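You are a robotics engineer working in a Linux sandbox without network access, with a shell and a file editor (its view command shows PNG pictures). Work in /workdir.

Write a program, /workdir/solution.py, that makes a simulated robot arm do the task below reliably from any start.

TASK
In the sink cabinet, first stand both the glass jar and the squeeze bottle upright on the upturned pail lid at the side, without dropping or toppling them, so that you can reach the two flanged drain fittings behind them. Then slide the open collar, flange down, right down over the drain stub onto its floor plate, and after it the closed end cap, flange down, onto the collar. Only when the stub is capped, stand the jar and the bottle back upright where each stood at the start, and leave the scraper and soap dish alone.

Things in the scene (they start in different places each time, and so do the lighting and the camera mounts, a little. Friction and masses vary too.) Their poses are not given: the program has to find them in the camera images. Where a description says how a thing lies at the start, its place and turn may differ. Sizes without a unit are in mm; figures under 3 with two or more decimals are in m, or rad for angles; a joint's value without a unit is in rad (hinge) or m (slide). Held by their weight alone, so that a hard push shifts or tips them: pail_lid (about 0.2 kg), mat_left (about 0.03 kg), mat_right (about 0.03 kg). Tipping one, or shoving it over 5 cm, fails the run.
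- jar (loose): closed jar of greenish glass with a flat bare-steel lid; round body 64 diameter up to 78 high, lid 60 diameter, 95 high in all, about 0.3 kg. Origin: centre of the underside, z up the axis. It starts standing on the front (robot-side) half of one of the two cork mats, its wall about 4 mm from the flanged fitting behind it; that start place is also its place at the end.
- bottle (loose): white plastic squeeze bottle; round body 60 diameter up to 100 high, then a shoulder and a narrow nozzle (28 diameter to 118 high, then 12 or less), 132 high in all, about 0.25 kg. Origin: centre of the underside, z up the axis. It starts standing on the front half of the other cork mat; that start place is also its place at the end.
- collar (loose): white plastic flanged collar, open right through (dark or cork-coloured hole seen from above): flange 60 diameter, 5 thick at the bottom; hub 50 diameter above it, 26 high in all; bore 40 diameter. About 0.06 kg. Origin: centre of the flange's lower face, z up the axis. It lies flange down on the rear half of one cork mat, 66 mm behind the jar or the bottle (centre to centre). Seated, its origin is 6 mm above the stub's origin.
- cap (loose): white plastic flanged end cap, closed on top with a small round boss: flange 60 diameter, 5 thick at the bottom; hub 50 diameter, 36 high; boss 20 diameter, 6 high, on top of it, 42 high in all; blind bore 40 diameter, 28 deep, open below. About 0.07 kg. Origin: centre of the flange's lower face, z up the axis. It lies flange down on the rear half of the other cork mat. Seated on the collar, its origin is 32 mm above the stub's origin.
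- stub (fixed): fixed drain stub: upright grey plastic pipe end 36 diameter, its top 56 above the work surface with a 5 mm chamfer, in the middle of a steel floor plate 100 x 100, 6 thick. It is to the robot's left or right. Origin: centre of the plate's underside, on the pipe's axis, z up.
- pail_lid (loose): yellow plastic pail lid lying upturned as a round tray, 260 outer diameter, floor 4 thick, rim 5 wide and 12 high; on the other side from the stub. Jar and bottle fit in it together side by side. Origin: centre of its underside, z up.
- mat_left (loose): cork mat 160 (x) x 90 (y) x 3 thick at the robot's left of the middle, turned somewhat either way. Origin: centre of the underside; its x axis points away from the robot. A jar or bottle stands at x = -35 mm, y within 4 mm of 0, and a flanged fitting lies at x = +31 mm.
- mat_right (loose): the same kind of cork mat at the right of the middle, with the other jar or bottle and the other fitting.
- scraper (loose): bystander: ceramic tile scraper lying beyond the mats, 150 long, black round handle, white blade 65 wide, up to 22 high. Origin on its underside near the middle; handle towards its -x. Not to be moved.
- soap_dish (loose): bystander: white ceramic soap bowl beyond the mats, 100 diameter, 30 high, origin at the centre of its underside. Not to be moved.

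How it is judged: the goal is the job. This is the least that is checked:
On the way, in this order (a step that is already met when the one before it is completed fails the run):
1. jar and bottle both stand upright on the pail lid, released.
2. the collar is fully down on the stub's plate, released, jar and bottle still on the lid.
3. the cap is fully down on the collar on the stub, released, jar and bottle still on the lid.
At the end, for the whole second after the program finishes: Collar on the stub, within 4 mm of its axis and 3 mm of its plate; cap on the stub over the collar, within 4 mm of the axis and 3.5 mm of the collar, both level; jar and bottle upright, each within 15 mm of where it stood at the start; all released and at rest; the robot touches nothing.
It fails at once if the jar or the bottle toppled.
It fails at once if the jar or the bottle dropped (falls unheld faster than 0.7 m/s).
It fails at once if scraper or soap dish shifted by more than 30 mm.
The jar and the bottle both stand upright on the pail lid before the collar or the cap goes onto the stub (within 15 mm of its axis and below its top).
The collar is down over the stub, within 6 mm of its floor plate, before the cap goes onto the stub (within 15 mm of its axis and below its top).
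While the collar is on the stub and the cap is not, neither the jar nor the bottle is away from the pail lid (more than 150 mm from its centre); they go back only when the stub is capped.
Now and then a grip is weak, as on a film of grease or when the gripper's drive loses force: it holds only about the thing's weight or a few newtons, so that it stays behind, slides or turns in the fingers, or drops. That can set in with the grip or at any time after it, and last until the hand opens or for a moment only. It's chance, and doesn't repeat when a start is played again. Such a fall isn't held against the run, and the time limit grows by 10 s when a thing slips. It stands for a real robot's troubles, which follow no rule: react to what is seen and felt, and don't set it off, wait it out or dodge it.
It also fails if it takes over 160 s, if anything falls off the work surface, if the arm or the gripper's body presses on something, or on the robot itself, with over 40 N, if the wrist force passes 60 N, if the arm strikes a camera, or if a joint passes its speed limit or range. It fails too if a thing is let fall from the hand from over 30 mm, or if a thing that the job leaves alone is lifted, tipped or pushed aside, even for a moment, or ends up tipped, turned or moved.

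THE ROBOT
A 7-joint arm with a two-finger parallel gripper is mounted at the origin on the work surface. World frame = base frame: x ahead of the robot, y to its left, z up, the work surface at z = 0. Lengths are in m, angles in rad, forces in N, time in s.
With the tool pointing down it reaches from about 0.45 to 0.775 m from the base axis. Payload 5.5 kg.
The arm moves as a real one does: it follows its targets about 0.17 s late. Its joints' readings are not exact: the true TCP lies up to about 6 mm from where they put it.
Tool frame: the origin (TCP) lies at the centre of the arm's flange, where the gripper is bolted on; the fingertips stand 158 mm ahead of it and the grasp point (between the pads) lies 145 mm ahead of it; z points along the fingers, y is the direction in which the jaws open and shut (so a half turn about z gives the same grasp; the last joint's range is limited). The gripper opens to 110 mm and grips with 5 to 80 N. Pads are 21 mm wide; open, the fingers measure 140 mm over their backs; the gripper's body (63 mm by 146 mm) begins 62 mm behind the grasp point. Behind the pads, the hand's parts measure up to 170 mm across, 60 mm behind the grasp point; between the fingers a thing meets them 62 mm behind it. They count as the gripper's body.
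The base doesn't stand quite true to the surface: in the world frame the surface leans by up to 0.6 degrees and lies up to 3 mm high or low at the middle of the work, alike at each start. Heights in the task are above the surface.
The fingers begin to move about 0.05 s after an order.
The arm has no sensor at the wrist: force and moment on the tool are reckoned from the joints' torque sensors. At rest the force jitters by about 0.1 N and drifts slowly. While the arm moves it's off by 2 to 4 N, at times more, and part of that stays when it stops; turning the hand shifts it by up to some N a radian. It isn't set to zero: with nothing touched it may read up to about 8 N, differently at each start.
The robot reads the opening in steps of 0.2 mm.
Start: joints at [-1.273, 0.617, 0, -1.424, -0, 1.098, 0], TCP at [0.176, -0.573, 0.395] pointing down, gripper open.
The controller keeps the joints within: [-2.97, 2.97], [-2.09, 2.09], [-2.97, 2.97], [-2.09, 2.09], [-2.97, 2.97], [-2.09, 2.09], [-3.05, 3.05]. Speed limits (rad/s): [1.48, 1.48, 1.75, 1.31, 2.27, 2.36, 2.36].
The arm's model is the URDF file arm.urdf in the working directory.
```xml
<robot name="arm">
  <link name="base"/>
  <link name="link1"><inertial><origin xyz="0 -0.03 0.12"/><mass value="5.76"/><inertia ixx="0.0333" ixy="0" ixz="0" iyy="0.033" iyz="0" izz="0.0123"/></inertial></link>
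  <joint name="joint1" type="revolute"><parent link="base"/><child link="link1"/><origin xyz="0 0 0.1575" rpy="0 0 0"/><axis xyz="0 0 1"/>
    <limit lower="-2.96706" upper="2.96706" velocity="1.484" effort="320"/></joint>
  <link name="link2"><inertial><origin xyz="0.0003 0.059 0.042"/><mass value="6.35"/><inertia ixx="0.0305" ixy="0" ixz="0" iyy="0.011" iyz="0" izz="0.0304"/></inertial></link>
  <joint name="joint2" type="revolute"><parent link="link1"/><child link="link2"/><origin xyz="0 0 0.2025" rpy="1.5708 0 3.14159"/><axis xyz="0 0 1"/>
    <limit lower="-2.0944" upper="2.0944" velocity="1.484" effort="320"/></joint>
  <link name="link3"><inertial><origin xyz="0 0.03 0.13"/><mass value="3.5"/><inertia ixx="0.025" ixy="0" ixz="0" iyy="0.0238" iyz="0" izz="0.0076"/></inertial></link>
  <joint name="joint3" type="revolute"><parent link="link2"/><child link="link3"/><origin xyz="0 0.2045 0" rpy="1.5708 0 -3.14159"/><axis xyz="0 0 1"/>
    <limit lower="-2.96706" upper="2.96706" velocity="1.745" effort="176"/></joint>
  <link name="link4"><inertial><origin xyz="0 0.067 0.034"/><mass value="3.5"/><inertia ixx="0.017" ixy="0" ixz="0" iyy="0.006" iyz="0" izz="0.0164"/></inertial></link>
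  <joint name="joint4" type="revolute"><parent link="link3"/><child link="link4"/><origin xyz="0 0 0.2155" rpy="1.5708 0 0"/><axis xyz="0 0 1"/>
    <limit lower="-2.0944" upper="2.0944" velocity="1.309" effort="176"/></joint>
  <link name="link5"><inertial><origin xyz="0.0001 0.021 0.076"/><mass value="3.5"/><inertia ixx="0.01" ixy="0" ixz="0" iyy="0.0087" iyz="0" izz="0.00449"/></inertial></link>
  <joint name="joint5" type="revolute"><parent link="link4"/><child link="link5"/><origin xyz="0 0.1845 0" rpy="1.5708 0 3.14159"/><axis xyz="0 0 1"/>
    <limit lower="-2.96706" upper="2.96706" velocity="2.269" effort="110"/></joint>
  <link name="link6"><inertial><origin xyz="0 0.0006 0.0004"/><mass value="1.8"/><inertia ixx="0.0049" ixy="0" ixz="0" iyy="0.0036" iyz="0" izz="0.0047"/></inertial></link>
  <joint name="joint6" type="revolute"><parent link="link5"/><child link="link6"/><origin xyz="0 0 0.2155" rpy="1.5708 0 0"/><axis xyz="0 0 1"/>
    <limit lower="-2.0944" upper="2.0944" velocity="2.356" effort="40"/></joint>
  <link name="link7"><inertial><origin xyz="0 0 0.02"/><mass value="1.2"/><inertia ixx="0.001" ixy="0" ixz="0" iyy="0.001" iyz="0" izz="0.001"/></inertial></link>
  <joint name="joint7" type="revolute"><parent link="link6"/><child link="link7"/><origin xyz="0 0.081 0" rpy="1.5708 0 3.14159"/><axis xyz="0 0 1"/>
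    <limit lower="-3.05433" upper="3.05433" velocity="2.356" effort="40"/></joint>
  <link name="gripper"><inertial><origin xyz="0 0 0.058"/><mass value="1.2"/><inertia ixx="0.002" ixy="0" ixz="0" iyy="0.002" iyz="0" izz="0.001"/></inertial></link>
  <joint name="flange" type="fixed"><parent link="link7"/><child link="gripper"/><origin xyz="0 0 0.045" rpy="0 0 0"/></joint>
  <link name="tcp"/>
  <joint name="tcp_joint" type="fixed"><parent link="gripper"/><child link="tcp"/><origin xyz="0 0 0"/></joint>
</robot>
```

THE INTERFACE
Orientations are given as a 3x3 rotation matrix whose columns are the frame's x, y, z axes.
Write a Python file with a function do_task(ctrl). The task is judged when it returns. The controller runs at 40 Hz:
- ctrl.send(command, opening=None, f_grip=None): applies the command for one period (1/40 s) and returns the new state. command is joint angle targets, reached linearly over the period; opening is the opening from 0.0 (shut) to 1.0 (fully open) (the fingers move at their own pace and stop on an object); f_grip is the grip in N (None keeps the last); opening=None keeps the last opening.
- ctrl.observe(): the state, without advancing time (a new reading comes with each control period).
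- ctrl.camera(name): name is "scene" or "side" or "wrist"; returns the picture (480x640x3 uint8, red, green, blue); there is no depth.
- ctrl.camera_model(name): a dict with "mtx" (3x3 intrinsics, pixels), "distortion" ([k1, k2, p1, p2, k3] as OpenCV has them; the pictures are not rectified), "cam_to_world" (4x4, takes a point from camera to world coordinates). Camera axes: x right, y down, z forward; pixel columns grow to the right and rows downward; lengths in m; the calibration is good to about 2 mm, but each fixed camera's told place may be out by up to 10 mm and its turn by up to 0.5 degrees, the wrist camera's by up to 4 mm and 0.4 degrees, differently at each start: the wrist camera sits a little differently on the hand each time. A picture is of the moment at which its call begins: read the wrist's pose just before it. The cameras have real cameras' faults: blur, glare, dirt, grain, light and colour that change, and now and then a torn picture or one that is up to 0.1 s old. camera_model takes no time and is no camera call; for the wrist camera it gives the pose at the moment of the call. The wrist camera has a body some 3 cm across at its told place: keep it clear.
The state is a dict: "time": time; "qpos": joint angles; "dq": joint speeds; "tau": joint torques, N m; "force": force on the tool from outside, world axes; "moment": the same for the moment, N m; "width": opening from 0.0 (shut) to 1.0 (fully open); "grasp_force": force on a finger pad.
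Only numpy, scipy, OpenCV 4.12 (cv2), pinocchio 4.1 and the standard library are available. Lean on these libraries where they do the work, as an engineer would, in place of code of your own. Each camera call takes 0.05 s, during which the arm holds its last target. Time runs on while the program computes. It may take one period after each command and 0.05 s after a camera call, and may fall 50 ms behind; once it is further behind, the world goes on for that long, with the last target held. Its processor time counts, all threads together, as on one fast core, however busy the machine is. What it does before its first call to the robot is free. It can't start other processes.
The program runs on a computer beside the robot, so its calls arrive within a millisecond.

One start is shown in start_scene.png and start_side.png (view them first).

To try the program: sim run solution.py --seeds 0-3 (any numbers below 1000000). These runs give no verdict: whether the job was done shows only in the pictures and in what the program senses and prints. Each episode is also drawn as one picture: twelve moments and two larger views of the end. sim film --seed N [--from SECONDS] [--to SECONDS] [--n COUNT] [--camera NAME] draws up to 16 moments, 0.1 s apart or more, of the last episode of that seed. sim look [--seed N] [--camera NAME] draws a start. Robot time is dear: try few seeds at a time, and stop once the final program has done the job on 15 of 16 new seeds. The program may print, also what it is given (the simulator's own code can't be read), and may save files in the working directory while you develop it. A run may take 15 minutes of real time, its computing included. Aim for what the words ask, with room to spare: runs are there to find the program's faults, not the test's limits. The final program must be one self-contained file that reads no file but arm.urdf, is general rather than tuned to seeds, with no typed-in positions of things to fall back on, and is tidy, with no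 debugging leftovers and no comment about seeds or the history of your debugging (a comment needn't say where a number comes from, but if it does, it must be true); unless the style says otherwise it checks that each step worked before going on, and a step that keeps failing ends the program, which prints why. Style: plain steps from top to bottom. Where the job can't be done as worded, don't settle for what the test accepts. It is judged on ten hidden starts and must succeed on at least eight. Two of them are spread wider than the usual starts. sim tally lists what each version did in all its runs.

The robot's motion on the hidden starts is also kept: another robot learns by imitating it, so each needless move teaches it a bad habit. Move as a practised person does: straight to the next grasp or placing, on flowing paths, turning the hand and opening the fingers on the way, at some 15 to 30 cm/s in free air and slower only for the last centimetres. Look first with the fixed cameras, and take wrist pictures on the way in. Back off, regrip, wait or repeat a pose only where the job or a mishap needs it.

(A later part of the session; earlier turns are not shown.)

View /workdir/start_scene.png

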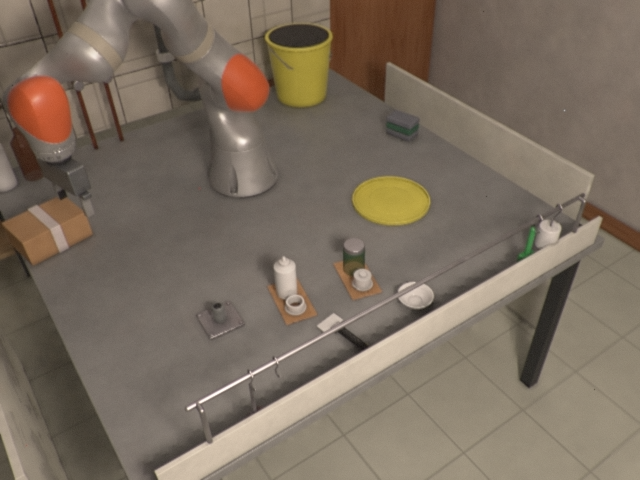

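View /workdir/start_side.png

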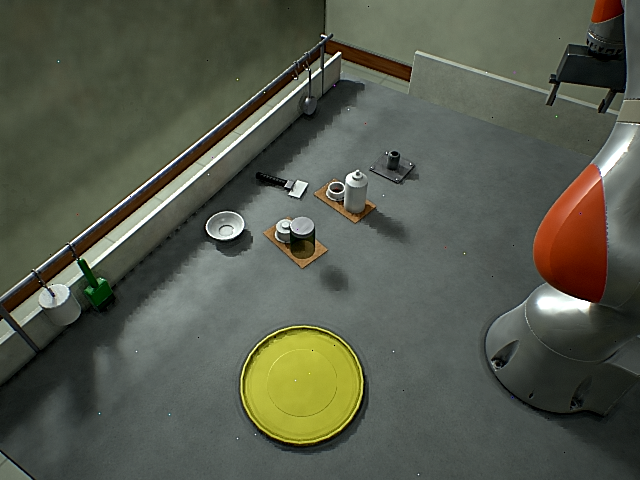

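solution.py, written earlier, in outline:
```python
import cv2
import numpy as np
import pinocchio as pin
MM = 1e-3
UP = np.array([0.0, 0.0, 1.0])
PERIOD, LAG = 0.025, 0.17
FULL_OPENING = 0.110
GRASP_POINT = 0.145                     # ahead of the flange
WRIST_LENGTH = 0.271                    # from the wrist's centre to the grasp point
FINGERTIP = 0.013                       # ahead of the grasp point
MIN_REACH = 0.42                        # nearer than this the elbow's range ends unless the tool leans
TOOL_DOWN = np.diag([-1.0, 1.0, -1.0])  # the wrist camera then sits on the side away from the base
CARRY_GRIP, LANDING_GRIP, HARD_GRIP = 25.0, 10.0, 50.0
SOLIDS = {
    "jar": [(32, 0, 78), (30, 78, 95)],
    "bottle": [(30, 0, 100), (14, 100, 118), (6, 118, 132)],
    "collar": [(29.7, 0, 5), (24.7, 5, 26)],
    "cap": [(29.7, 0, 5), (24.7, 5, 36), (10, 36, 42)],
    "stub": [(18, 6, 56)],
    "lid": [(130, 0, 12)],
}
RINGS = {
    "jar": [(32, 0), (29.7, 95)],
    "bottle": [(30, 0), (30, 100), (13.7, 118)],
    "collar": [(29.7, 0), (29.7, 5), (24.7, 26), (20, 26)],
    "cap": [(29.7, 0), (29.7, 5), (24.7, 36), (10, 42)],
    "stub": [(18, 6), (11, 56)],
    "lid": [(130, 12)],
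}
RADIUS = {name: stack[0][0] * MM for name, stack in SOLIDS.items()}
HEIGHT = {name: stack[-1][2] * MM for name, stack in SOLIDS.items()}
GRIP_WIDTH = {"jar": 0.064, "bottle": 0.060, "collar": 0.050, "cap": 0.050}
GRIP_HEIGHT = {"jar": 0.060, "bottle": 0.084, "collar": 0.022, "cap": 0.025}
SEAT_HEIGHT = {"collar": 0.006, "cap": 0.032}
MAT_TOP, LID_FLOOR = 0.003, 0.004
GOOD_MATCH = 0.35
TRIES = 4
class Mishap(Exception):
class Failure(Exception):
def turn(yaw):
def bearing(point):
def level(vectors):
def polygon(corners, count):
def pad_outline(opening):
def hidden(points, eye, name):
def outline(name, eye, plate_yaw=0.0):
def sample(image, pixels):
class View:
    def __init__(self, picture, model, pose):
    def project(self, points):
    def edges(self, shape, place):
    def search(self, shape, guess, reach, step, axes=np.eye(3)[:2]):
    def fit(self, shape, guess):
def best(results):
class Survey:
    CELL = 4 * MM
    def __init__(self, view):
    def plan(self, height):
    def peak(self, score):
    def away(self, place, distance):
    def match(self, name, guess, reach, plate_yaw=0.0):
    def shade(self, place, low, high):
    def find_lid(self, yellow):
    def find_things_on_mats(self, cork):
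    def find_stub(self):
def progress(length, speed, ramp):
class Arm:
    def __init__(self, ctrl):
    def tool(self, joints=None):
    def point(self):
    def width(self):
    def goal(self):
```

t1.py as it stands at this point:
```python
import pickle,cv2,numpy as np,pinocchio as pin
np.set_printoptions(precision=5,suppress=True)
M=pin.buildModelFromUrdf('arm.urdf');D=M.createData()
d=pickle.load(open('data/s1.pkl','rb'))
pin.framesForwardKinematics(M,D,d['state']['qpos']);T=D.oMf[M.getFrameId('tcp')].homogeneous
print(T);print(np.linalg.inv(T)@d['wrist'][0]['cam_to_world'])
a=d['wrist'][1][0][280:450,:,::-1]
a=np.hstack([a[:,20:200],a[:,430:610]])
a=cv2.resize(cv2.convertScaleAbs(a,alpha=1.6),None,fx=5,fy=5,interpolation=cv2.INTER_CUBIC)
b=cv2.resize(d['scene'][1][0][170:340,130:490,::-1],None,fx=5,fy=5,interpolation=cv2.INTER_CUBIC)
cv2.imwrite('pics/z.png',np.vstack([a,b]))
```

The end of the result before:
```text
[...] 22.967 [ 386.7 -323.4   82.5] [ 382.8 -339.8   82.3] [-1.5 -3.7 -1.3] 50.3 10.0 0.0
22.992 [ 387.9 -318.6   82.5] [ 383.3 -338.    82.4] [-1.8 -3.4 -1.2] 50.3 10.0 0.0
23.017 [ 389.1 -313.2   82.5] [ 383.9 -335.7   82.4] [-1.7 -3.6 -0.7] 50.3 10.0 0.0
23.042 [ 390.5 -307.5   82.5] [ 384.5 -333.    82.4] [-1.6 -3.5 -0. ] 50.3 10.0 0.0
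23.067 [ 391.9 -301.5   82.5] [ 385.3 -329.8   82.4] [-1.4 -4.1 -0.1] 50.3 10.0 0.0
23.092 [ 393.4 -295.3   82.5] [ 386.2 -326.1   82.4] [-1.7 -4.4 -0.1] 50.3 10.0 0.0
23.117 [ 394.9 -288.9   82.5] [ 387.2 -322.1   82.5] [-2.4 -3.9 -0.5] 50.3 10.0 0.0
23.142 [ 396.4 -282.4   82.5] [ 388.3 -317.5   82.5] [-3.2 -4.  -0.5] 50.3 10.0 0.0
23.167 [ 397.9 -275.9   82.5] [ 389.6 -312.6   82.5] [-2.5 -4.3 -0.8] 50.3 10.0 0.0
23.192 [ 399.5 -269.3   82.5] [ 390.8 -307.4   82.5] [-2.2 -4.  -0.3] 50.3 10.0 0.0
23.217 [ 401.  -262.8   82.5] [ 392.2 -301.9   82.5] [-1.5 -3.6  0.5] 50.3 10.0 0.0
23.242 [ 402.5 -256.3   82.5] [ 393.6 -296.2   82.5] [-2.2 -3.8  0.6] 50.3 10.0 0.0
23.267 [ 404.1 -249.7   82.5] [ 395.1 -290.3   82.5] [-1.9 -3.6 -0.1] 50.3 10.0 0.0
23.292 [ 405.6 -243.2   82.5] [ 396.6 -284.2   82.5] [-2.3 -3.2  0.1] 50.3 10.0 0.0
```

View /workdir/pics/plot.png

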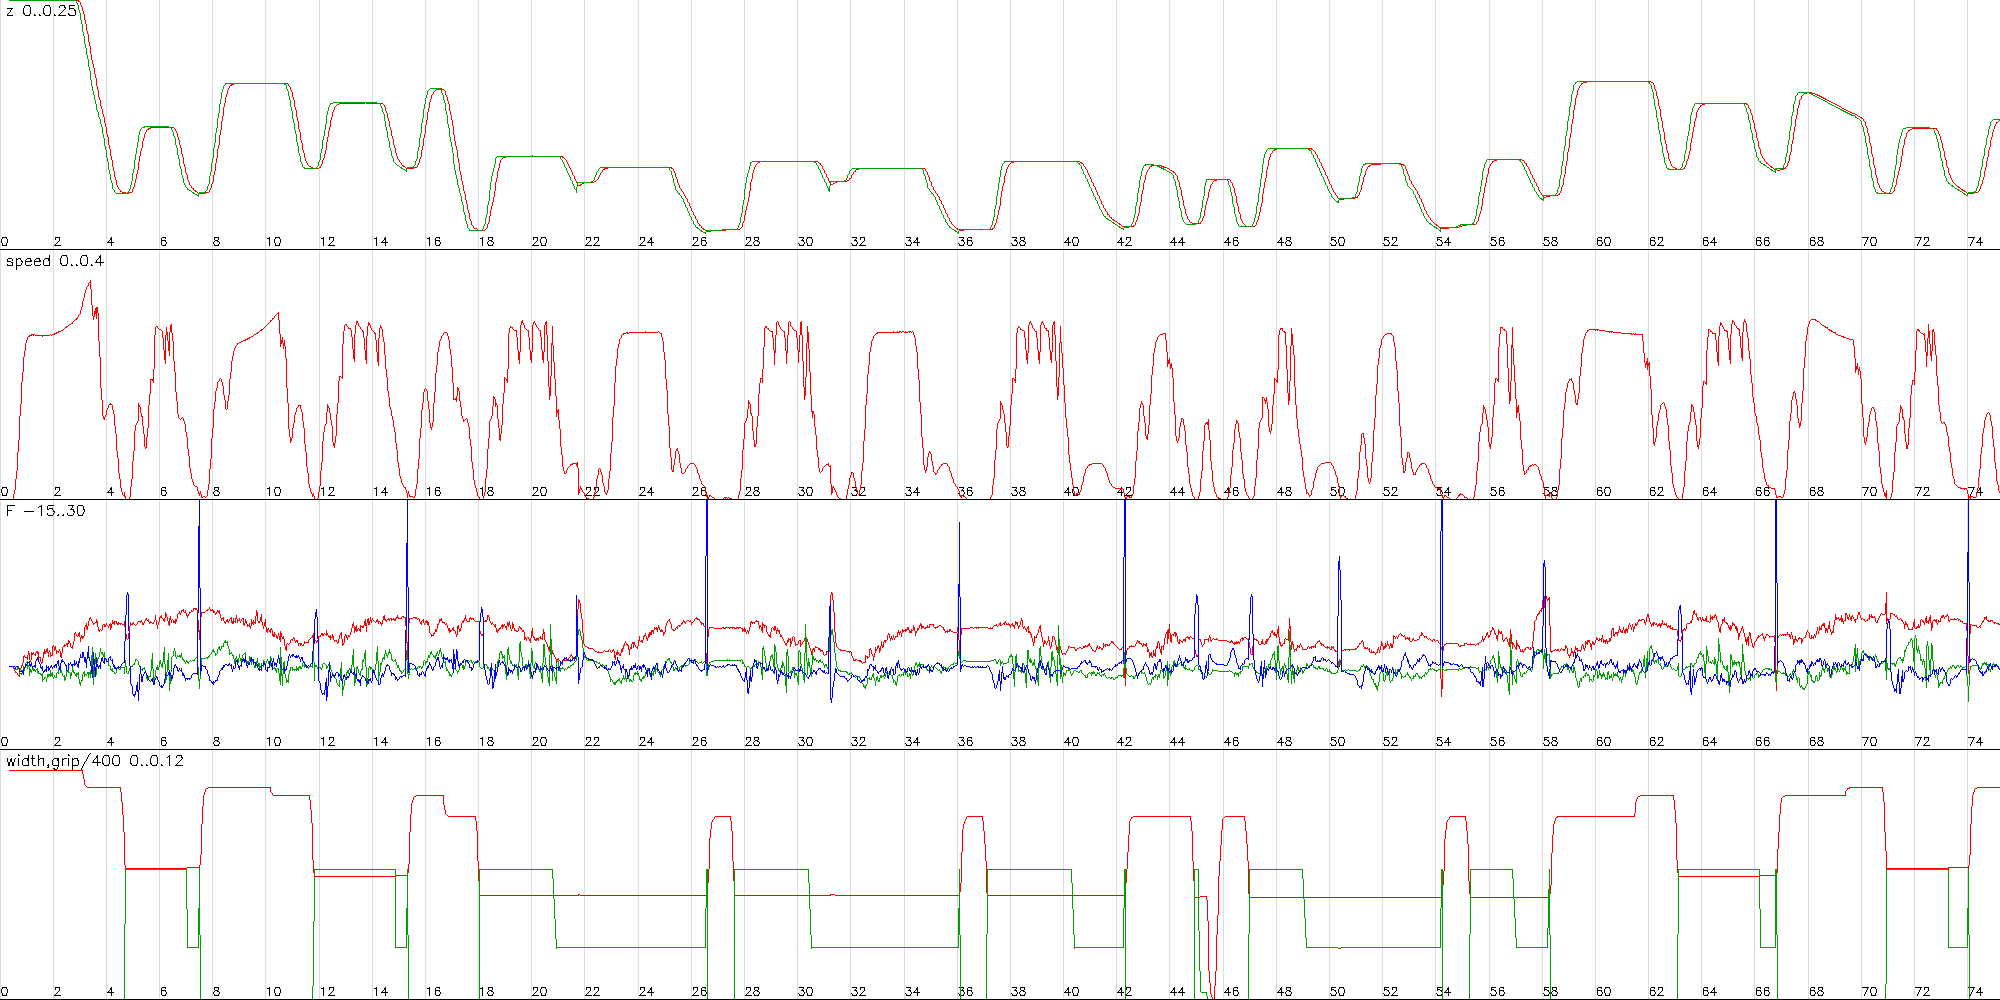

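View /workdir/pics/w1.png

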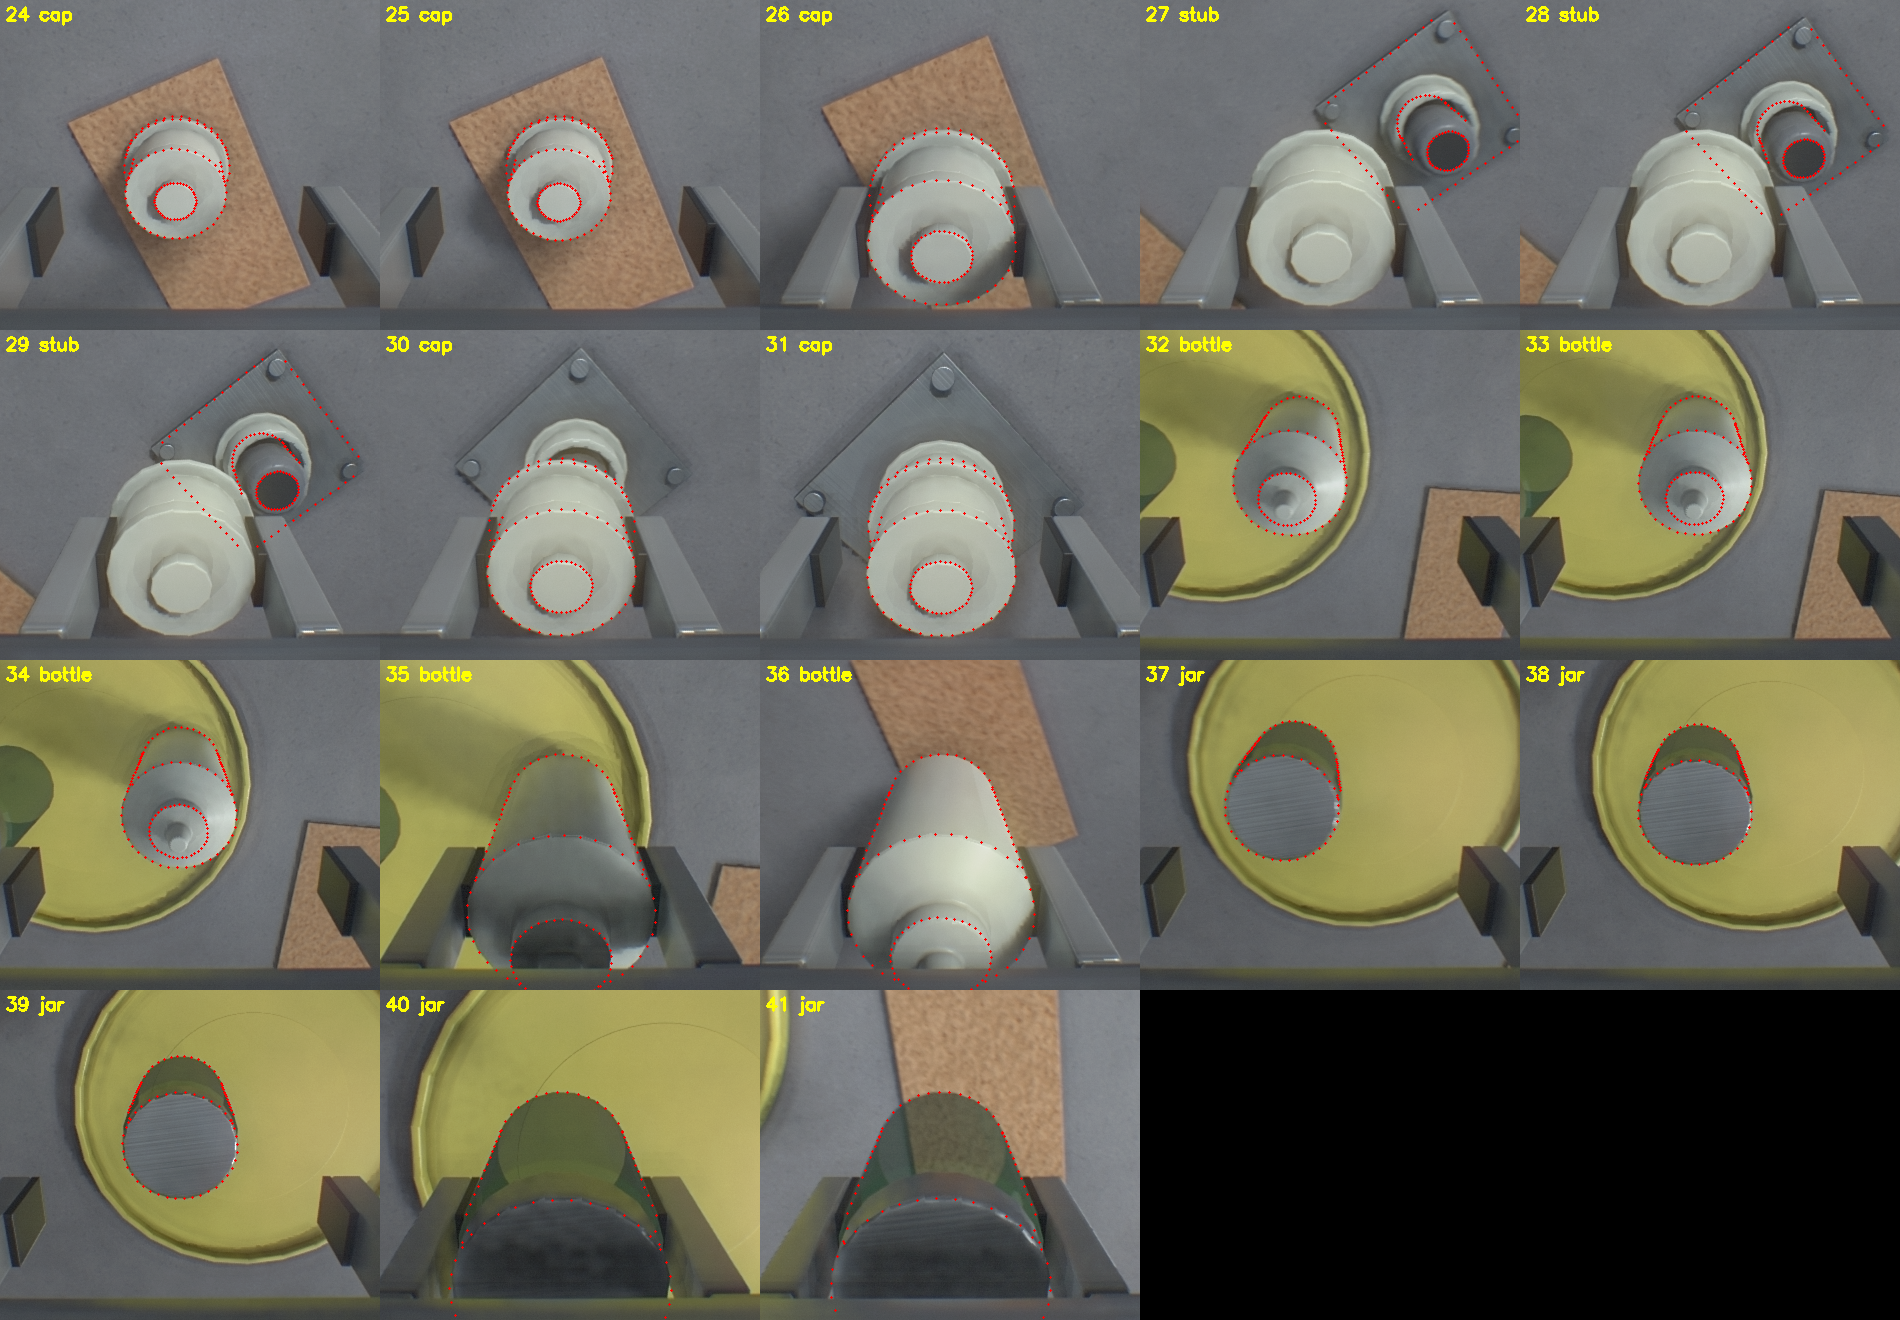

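```bash
cd /workdir; cat > t5.py <<'E'
import sys,pickle,solution as S
from solution import *
np.set_printoptions(precision=1,suppress=True,linewidth=200)
L=pickle.load(open(sys.argv[1],'rb'));P=[(a,b,c,cv2.imdecode(d,1)) for a,b,c,d in L['pics']]
class C:
    k=0
    def observe(s): return P[s.k][1]
    def camera_model(s,n): return [p for p in P if p[0]==n][0][2]
    def camera(s,n): s.k+=1; return P[s.k-1][3]
c=C();last=[]
S.dbg=lambda *a: last.append(a)
r=Robot(c);r.survey();r.calibrate_wrist_camera();print(r.places,np.degrees(r.plate_yaw))
ims=[]
for k,p in enumerate(P):
    t=p[1]['time']
    if any(a<t<b for a,b in eval(sys.argv[2])):
        c.k=k;r.arm.state=p[1];r.held='collar';r.hang=np.array([0,0,.022]);r.track_held();v=r.look();pt=r.arm.point()
        h=r.locate(v,'collar',[r.places['collar']],.008);hm=last[-1][4]
        g=np.array(eval(sys.argv[3]))*MM
        s=r.locate(v,'stub',[g],.025);sm=last[-1][4];s=last[-1][3]
        o=p[3][:,:,::-1].copy()
        for u in v.project(r.shape(v,'stub',s)[0]+s): cv2.circle(o,tuple(np.int32(u+.5)),1,(0,0,255),-1)
        ims.append(o)
        print('%.2f'%t,'pt',pt*1000,'hang',None if h is None else (h-pt)@r.arm.tool()[:3,:3]*1000,'%.2f'%hm,'stub',s*1000,'%.2f'%sm)
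ims=ims[:9];ims+=[0*ims[0]]*(-len(ims)%3)
cv2.imwrite('pics/z.png',np.vstack([np.hstack(ims[i:i+3]) for i in range(0,len(ims),3)]))
E
python t5.py logs/r247422.pkl "[(20.3,22.3),(29.9,32),(39.4,43)]" "[382,-344,-5]";  python an.py logs/replay.pkl 44.7-45.9 7.3-7.6 | sed -n '/^$/,$p'
```

View /workdir/pics/z.png

```text
{'lid': array([0.4, 0.4, 0. ]), 'jar': array([0.4, 0.2, 0. ]), 'bottle': array([ 0.4, -0.1,  0. ]), 'collar': array([0.5, 0.2, 0. ]), 'cap': array([ 0.5, -0.1,  0. ]), 'stub': array([ 0.4, -0.3,  0. ])} 78.0
20.34 pt [ 419.3 -173.8   94. ] hang [-1.3  0.3 21. ] 0.64 stub [ 385.5 -344.1   -4.1] 0.70
20.54 pt [ 406.8 -224.    94. ] hang [-0.6  0.4 22.6] 0.65 stub [ 384.8 -344.3   -6.8] 0.67
20.59 pt [ 403.5 -237.7   94. ] hang [-0.6  0.4 22.8] 0.66 stub [ 383.8 -345.3   -6.8] 0.60
20.69 pt [ 398.2 -257.6   94. ] hang [-0.4  0.5 23.2] 0.69 stub [ 383.5 -344.7   -8.3] 0.59
20.79 pt [ 392.3 -282.9   94. ] hang [-0.3  0.5 23.1] 0.69 stub [ 382.5 -344.3  -10.7] 0.62
20.84 pt [ 389.3 -295.8   94. ] hang [-0.5  0.5 22.8] 0.68 stub [ 382.6 -343.1  -11.2] 0.62
21.84 pt [ 382.3 -344.    65.3] hang [-1.  0. 19.] 0.72 stub [ 385.7 -342.1   -3. ] 0.56
22.14 pt [ 381.9 -344.5   67.8] hang [-0.8  0.  19.6] 0.74 stub [ 386.  -342.    -3.2] 0.50
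29.94 pt [ 423.3 -174.2   88.9] hang [-0.6  0.3 21.8] 0.65 stub [ 385.2 -344.6   -4.9] 0.69
30.14 pt [ 411.4 -224.5   88.9] hang [-0.3  0.3 22.4] 0.65 stub [ 384.5 -344.6   -7. ] 0.67
30.19 pt [ 408.2 -238.2   88.9] hang [-0.1  0.4 22.9] 0.68 stub [ 383.4 -345.3   -8.5] 0.60
30.29 pt [ 403.2 -258.    88.9] hang [ 0.1  0.4 23.3] 0.67 stub [ 383.7 -344.7   -7.7] 0.58
30.39 pt [ 397.6 -283.3   88.9] hang [ 0.4  0.5 23.8] 0.69 stub [ 382.2 -344.4  -10.5] 0.60
30.44 pt [ 394.7 -296.2   88.9] hang [ 0.2  0.5 23.4] 0.70 stub [ 382.7 -342.9  -10.4] 0.61
31.34 pt [ 382.4 -344.5   66.1] hang [-0.3 -0.1 19.2] 0.77 stub [ 385.9 -341.9   -3.4] 0.54
31.64 pt [ 381.9 -345.    68.6] hang [-0.2 -0.1 19.6] 0.76 stub [ 386.  -342.1   -3. ] 0.54
39.44 pt [ 422.9 -174.2   88.4] hang [-0.6  0.3 21.8] 0.64 stub [ 385.3 -344.5   -4.6] 0.67
39.64 pt [ 411.  -224.5   88.4] hang [-0.3  0.3 22.5] 0.64 stub [ 384.4 -344.7   -7.1] 0.67
39.69 pt [ 407.8 -238.3   88.4] hang [-0.2  0.3 22.6] 0.68 stub [ 383.5 -345.2   -8.7] 0.60
39.79 pt [ 402.7 -258.1   88.4] hang [ 0.2  0.5 23.5] 0.68 stub [ 383.6 -344.7   -7.9] 0.58
39.89 pt [ 397.1 -283.4   88.4] hang [ 0.4  0.5 23.9] 0.70 stub [ 382.3 -344.4  -10.5] 0.60
39.99 pt [ 391.7 -307.4   88.4] hang [-0.7  0.2 21.2] 0.70 stub [ 383.5 -342.2   -8.3] 0.60

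44.717 [ 494.  -121.3   25.9] [ 493.9 -121.4   29.4] [ 0.5 -1.5  0.1] 88.1 0.0 0.7999999999999999
44.742 [ 494.  -121.3   25.9] [ 493.9 -121.3   28.6] [ 0.6 -1.7  0.1] 88.1 0.0 0.7999999999999999
44.767 [ 494.  -121.3   25.9] [ 493.9 -121.3   28. ] [ 0.9 -1.8  0.1] 88.1 0.0 0.0
44.842 [ 494.  -121.3   25.9] [ 494.  -121.3   26.8] [ 0.7 -1.8  0.4] 78.9 0.0 0.0
44.867 [ 494.  -121.3   25.9] [ 494.  -121.3   26.6] [ 0.6 -2.   0.5] 71.2 0.0 0.0
44.892 [ 494.  -121.3   25.9] [ 494.  -121.3   26.4] [ 0.6 -1.8  0.6] 62.3 0.0 0.0
44.917 [ 494.  -121.3   25.9] [ 494.  -121.3   26.3] [ 0.5 -1.7  0.7] 52.6 0.0 0.0
44.942 [ 494.  -121.3   25.9] [ 494.  -121.3   26.2] [-1.  -1.4  7.2] 49.3 25.0 0.0
44.967 [ 494.  -121.3   25.9] [ 494.  -121.3   26.2] [-1.8 -1.1  9.9] 49.3 25.0 0.0
44.992 [ 494.  -121.3   26. ] [ 494.  -121.3   26.2] [-2.2 -1.  11.1] 49.3 25.0 0.0
45.017 [ 494.  -121.3   26.3] [ 494.  -121.3   26.2] [-2.6 -1.  12. ] 49.3 25.0 0.0
45.042 [ 494.  -121.3   26.8] [ 494.  -121.3   26.2] [-2.5 -0.9 11.7] 49.3 25.0 0.0
45.067 [ 494.  -121.3   27.6] [ 494.  -121.3   26.2] [-2.  -1.1  8.7] 49.3 25.0 0.0
45.092 [ 494.  -121.3   28.9] [ 494.  -121.3   26.3] [ 0.6 -1.5 -0.3] 49.1 18.7 0.0
45.117 [ 494.  -121.3   30.7] [ 494.  -121.3   26.4] [ 0.5 -1.7 -1. ] 49.3 7.9 0.0
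45.142 [ 494.  -121.3   33.1] [ 494.  -121.3   26.7] [ 0.4 -1.6 -1. ] 49.6 3.3 0.0
45.167 [ 494.  -121.3   36. ] [ 494.  -121.3   27.2] [ 0.4 -2.  -1.5] 49.6 1.9 0.0
45.192 [ 494.  -121.3   39.4] [ 493.9 -121.3   28.1] [-0.2 -2.1 -1.7] 49.6 1.5 0.0
45.217 [ 494.  -121.3   43.3] [ 493.9 -121.3   29.2] [-0.8 -2.5 -2.2] 49.6 1.4 0.0
45.242 [ 494.  -121.3   47.5] [ 493.9 -121.3   30.8] [-0.6 -3.1 -2.8] 49.6 1.4 0.0
45.267 [ 494.  -121.3   52. ] [ 493.9 -121.3   32.7] [-0.4 -3.2 -3.2] 49.6 1.4 0.0
45.292 [ 494.  -121.3   56.6] [ 493.9 -121.3   35.1] [-0.2 -3.  -3.1] 49.6 1.4 0.0
45.317 [ 494.  -121.3   61.3] [ 493.9 -121.3   37.8] [ 0.4 -2.9 -2.8] 49.6 1.4 0.0
45.392 [ 494.  -121.3   70.8] [ 494.1 -121.4   47.5] [ 0.4 -3.   0. ] 49.6 1.4 0.0
45.417 [ 494.  -121.3   70.8] [ 494.2 -121.4   50.6] [ 0.6 -2.7 -2.5] 46.3 0.0 0.0
45.442 [ 494.  -121.3   70.8] [ 494.1 -121.4   53.7] [ 0.2 -2.4 -0.9] 29.4 0.0 0.0
45.467 [ 494.  -121.3   70.8] [ 494.2 -121.4   56.9] [ 0.2 -2.2  0.9] 17.4 0.0 0.0
45.492 [ 494.  -121.3   70.8] [ 494.2 -121.4   59.7] [ 1.2 -2.4  1.2] 10.1 0.0 0.0
45.517 [ 494.  -121.3   70.8] [ 494.3 -121.4   62.1] [ 0.7 -2.5  1.3] 6.1 0.0 0.0
45.542 [ 494.  -121.3   70.8] [ 494.3 -121.4   64. ] [ 0.4 -2.5  1.1] 3.5 0.0 0.0
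45.567 [ 494.  -121.3   70.8] [ 494.3 -121.4   65.6] [ 0.2 -2.4  0.3] 2.1 0.0 0.0
45.592 [ 494.  -121.3   70.8] [ 494.3 -121.4   66.8] [ 0.5 -1.8  0.2] 1.2 0.0 0.0
45.617 [ 494.  -121.3   70.8] [ 494.2 -121.4   67.7] [ 0.5 -1.6  0. ] 0.7 0.0 0.0
45.642 [ 494.  -121.3   70.8] [ 494.2 -121.4   68.4] [ 0.6 -1.7  0. ] 0.5 0.0 0.7999999999999999
45.667 [ 494.  -121.3   70.8] [ 494.2 -121.4   69. ] [ 0.4 -1.9 -0.1] 0.5 0.0 0.7999999999999999
45.692 [ 494.  -121.3   70.8] [ 494.1 -121.4   69.4] [ 0.6 -1.8 -0.2] 3.5 0.0 0.7999999999999999
45.717 [ 494.  -121.3   70.8] [ 494.1 -121.4   69.8] [ 0.6 -1.8 -0.4] 9.6 0.0 0.7999999999999999
45.742 [ 494.  -121.3   70.8] [ 494.1 -121.4   70. ] [ 0.7 -1.8 -0.4] 17.4 0.0 0.7999999999999999
45.767 [ 494.  -121.3   70.8] [ 494.1 -121.4   70.2] [ 0.5 -1.8 -0.5] 26.3 0.0 0.7999999999999999
45.792 [ 494.  -121.3   70.8] [ 494.1 -121.4   70.3] [ 0.4 -1.8 -0.6] 35.9 0.0 0.7999999999999999
45.817 [ 494.  -121.3   70.8] [ 494.1 -121.3   70.4] [ 0.4 -1.9 -0.5] 45.8 0.0 0.7999999999999999
45.842 [ 494.  -121.3   70.8] [ 494.1 -121.3   70.5] [ 0.3 -2.  -0.6] 55.9 0.0 0.7999999999999999

7.317 [376.6 475.6  56.4] [376.6 475.5  59.7] [ 6.   0.1 -2.2] 63.4 10.0 0.0
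7.342 [376.6 475.6  55.9] [376.6 475.5  59.1] [ 6.   0.4 -2.2] 63.4 10.0 0.0
7.367 [376.6 475.6  55.5] [376.6 475.5  58.6] [ 6.1  0.5 -2.2] 63.4 10.0 0.0
7.392 [376.6 475.6  55. ] [376.6 475.5  58.1] [ 6.   0.5 -2.2] 63.4 10.0 0.0
7.417 [376.6 475.6  54.6] [376.6 475.5  57.6] [ 5.7  0.5 -2.3] 63.4 10.0 0.0
7.442 [376.6 475.6  54.2] [376.6 475.5  57.1] [ 5.6  0.3 -2.2] 63.4 10.0 0.0
7.467 [376.6 475.6  53.7] [376.6 475.6  56.7] [ 2.4 -2.6 19.6] 63.4 10.0 0.0
7.492 [376.6 475.6  57.2] [376.7 475.7  56.6] [ 1.3 -4.4 36.3] 63.2 25.0 0.9272727272727274
7.517 [376.6 475.6  57.2] [376.8 475.9  56.5] [ 0.4 -5.  40.1] 63.2 25.0 0.9272727272727274
7.542 [376.6 475.6  57.2] [376.9 475.9  56.4] [ 4.  -1.6 -2.4] 66.3 0.0 0.9272727272727274
7.567 [376.6 475.6  57.2] [376.8 475.7  56.2] [ 5.1 -0.  -1.1] 72.4 0.0 0.9272727272727274
7.592 [376.6 475.6  57.2] [376.7 475.7  56.2] [ 5.3  0.3 -0.8] 80.1 0.0 0.9272727272727274
```

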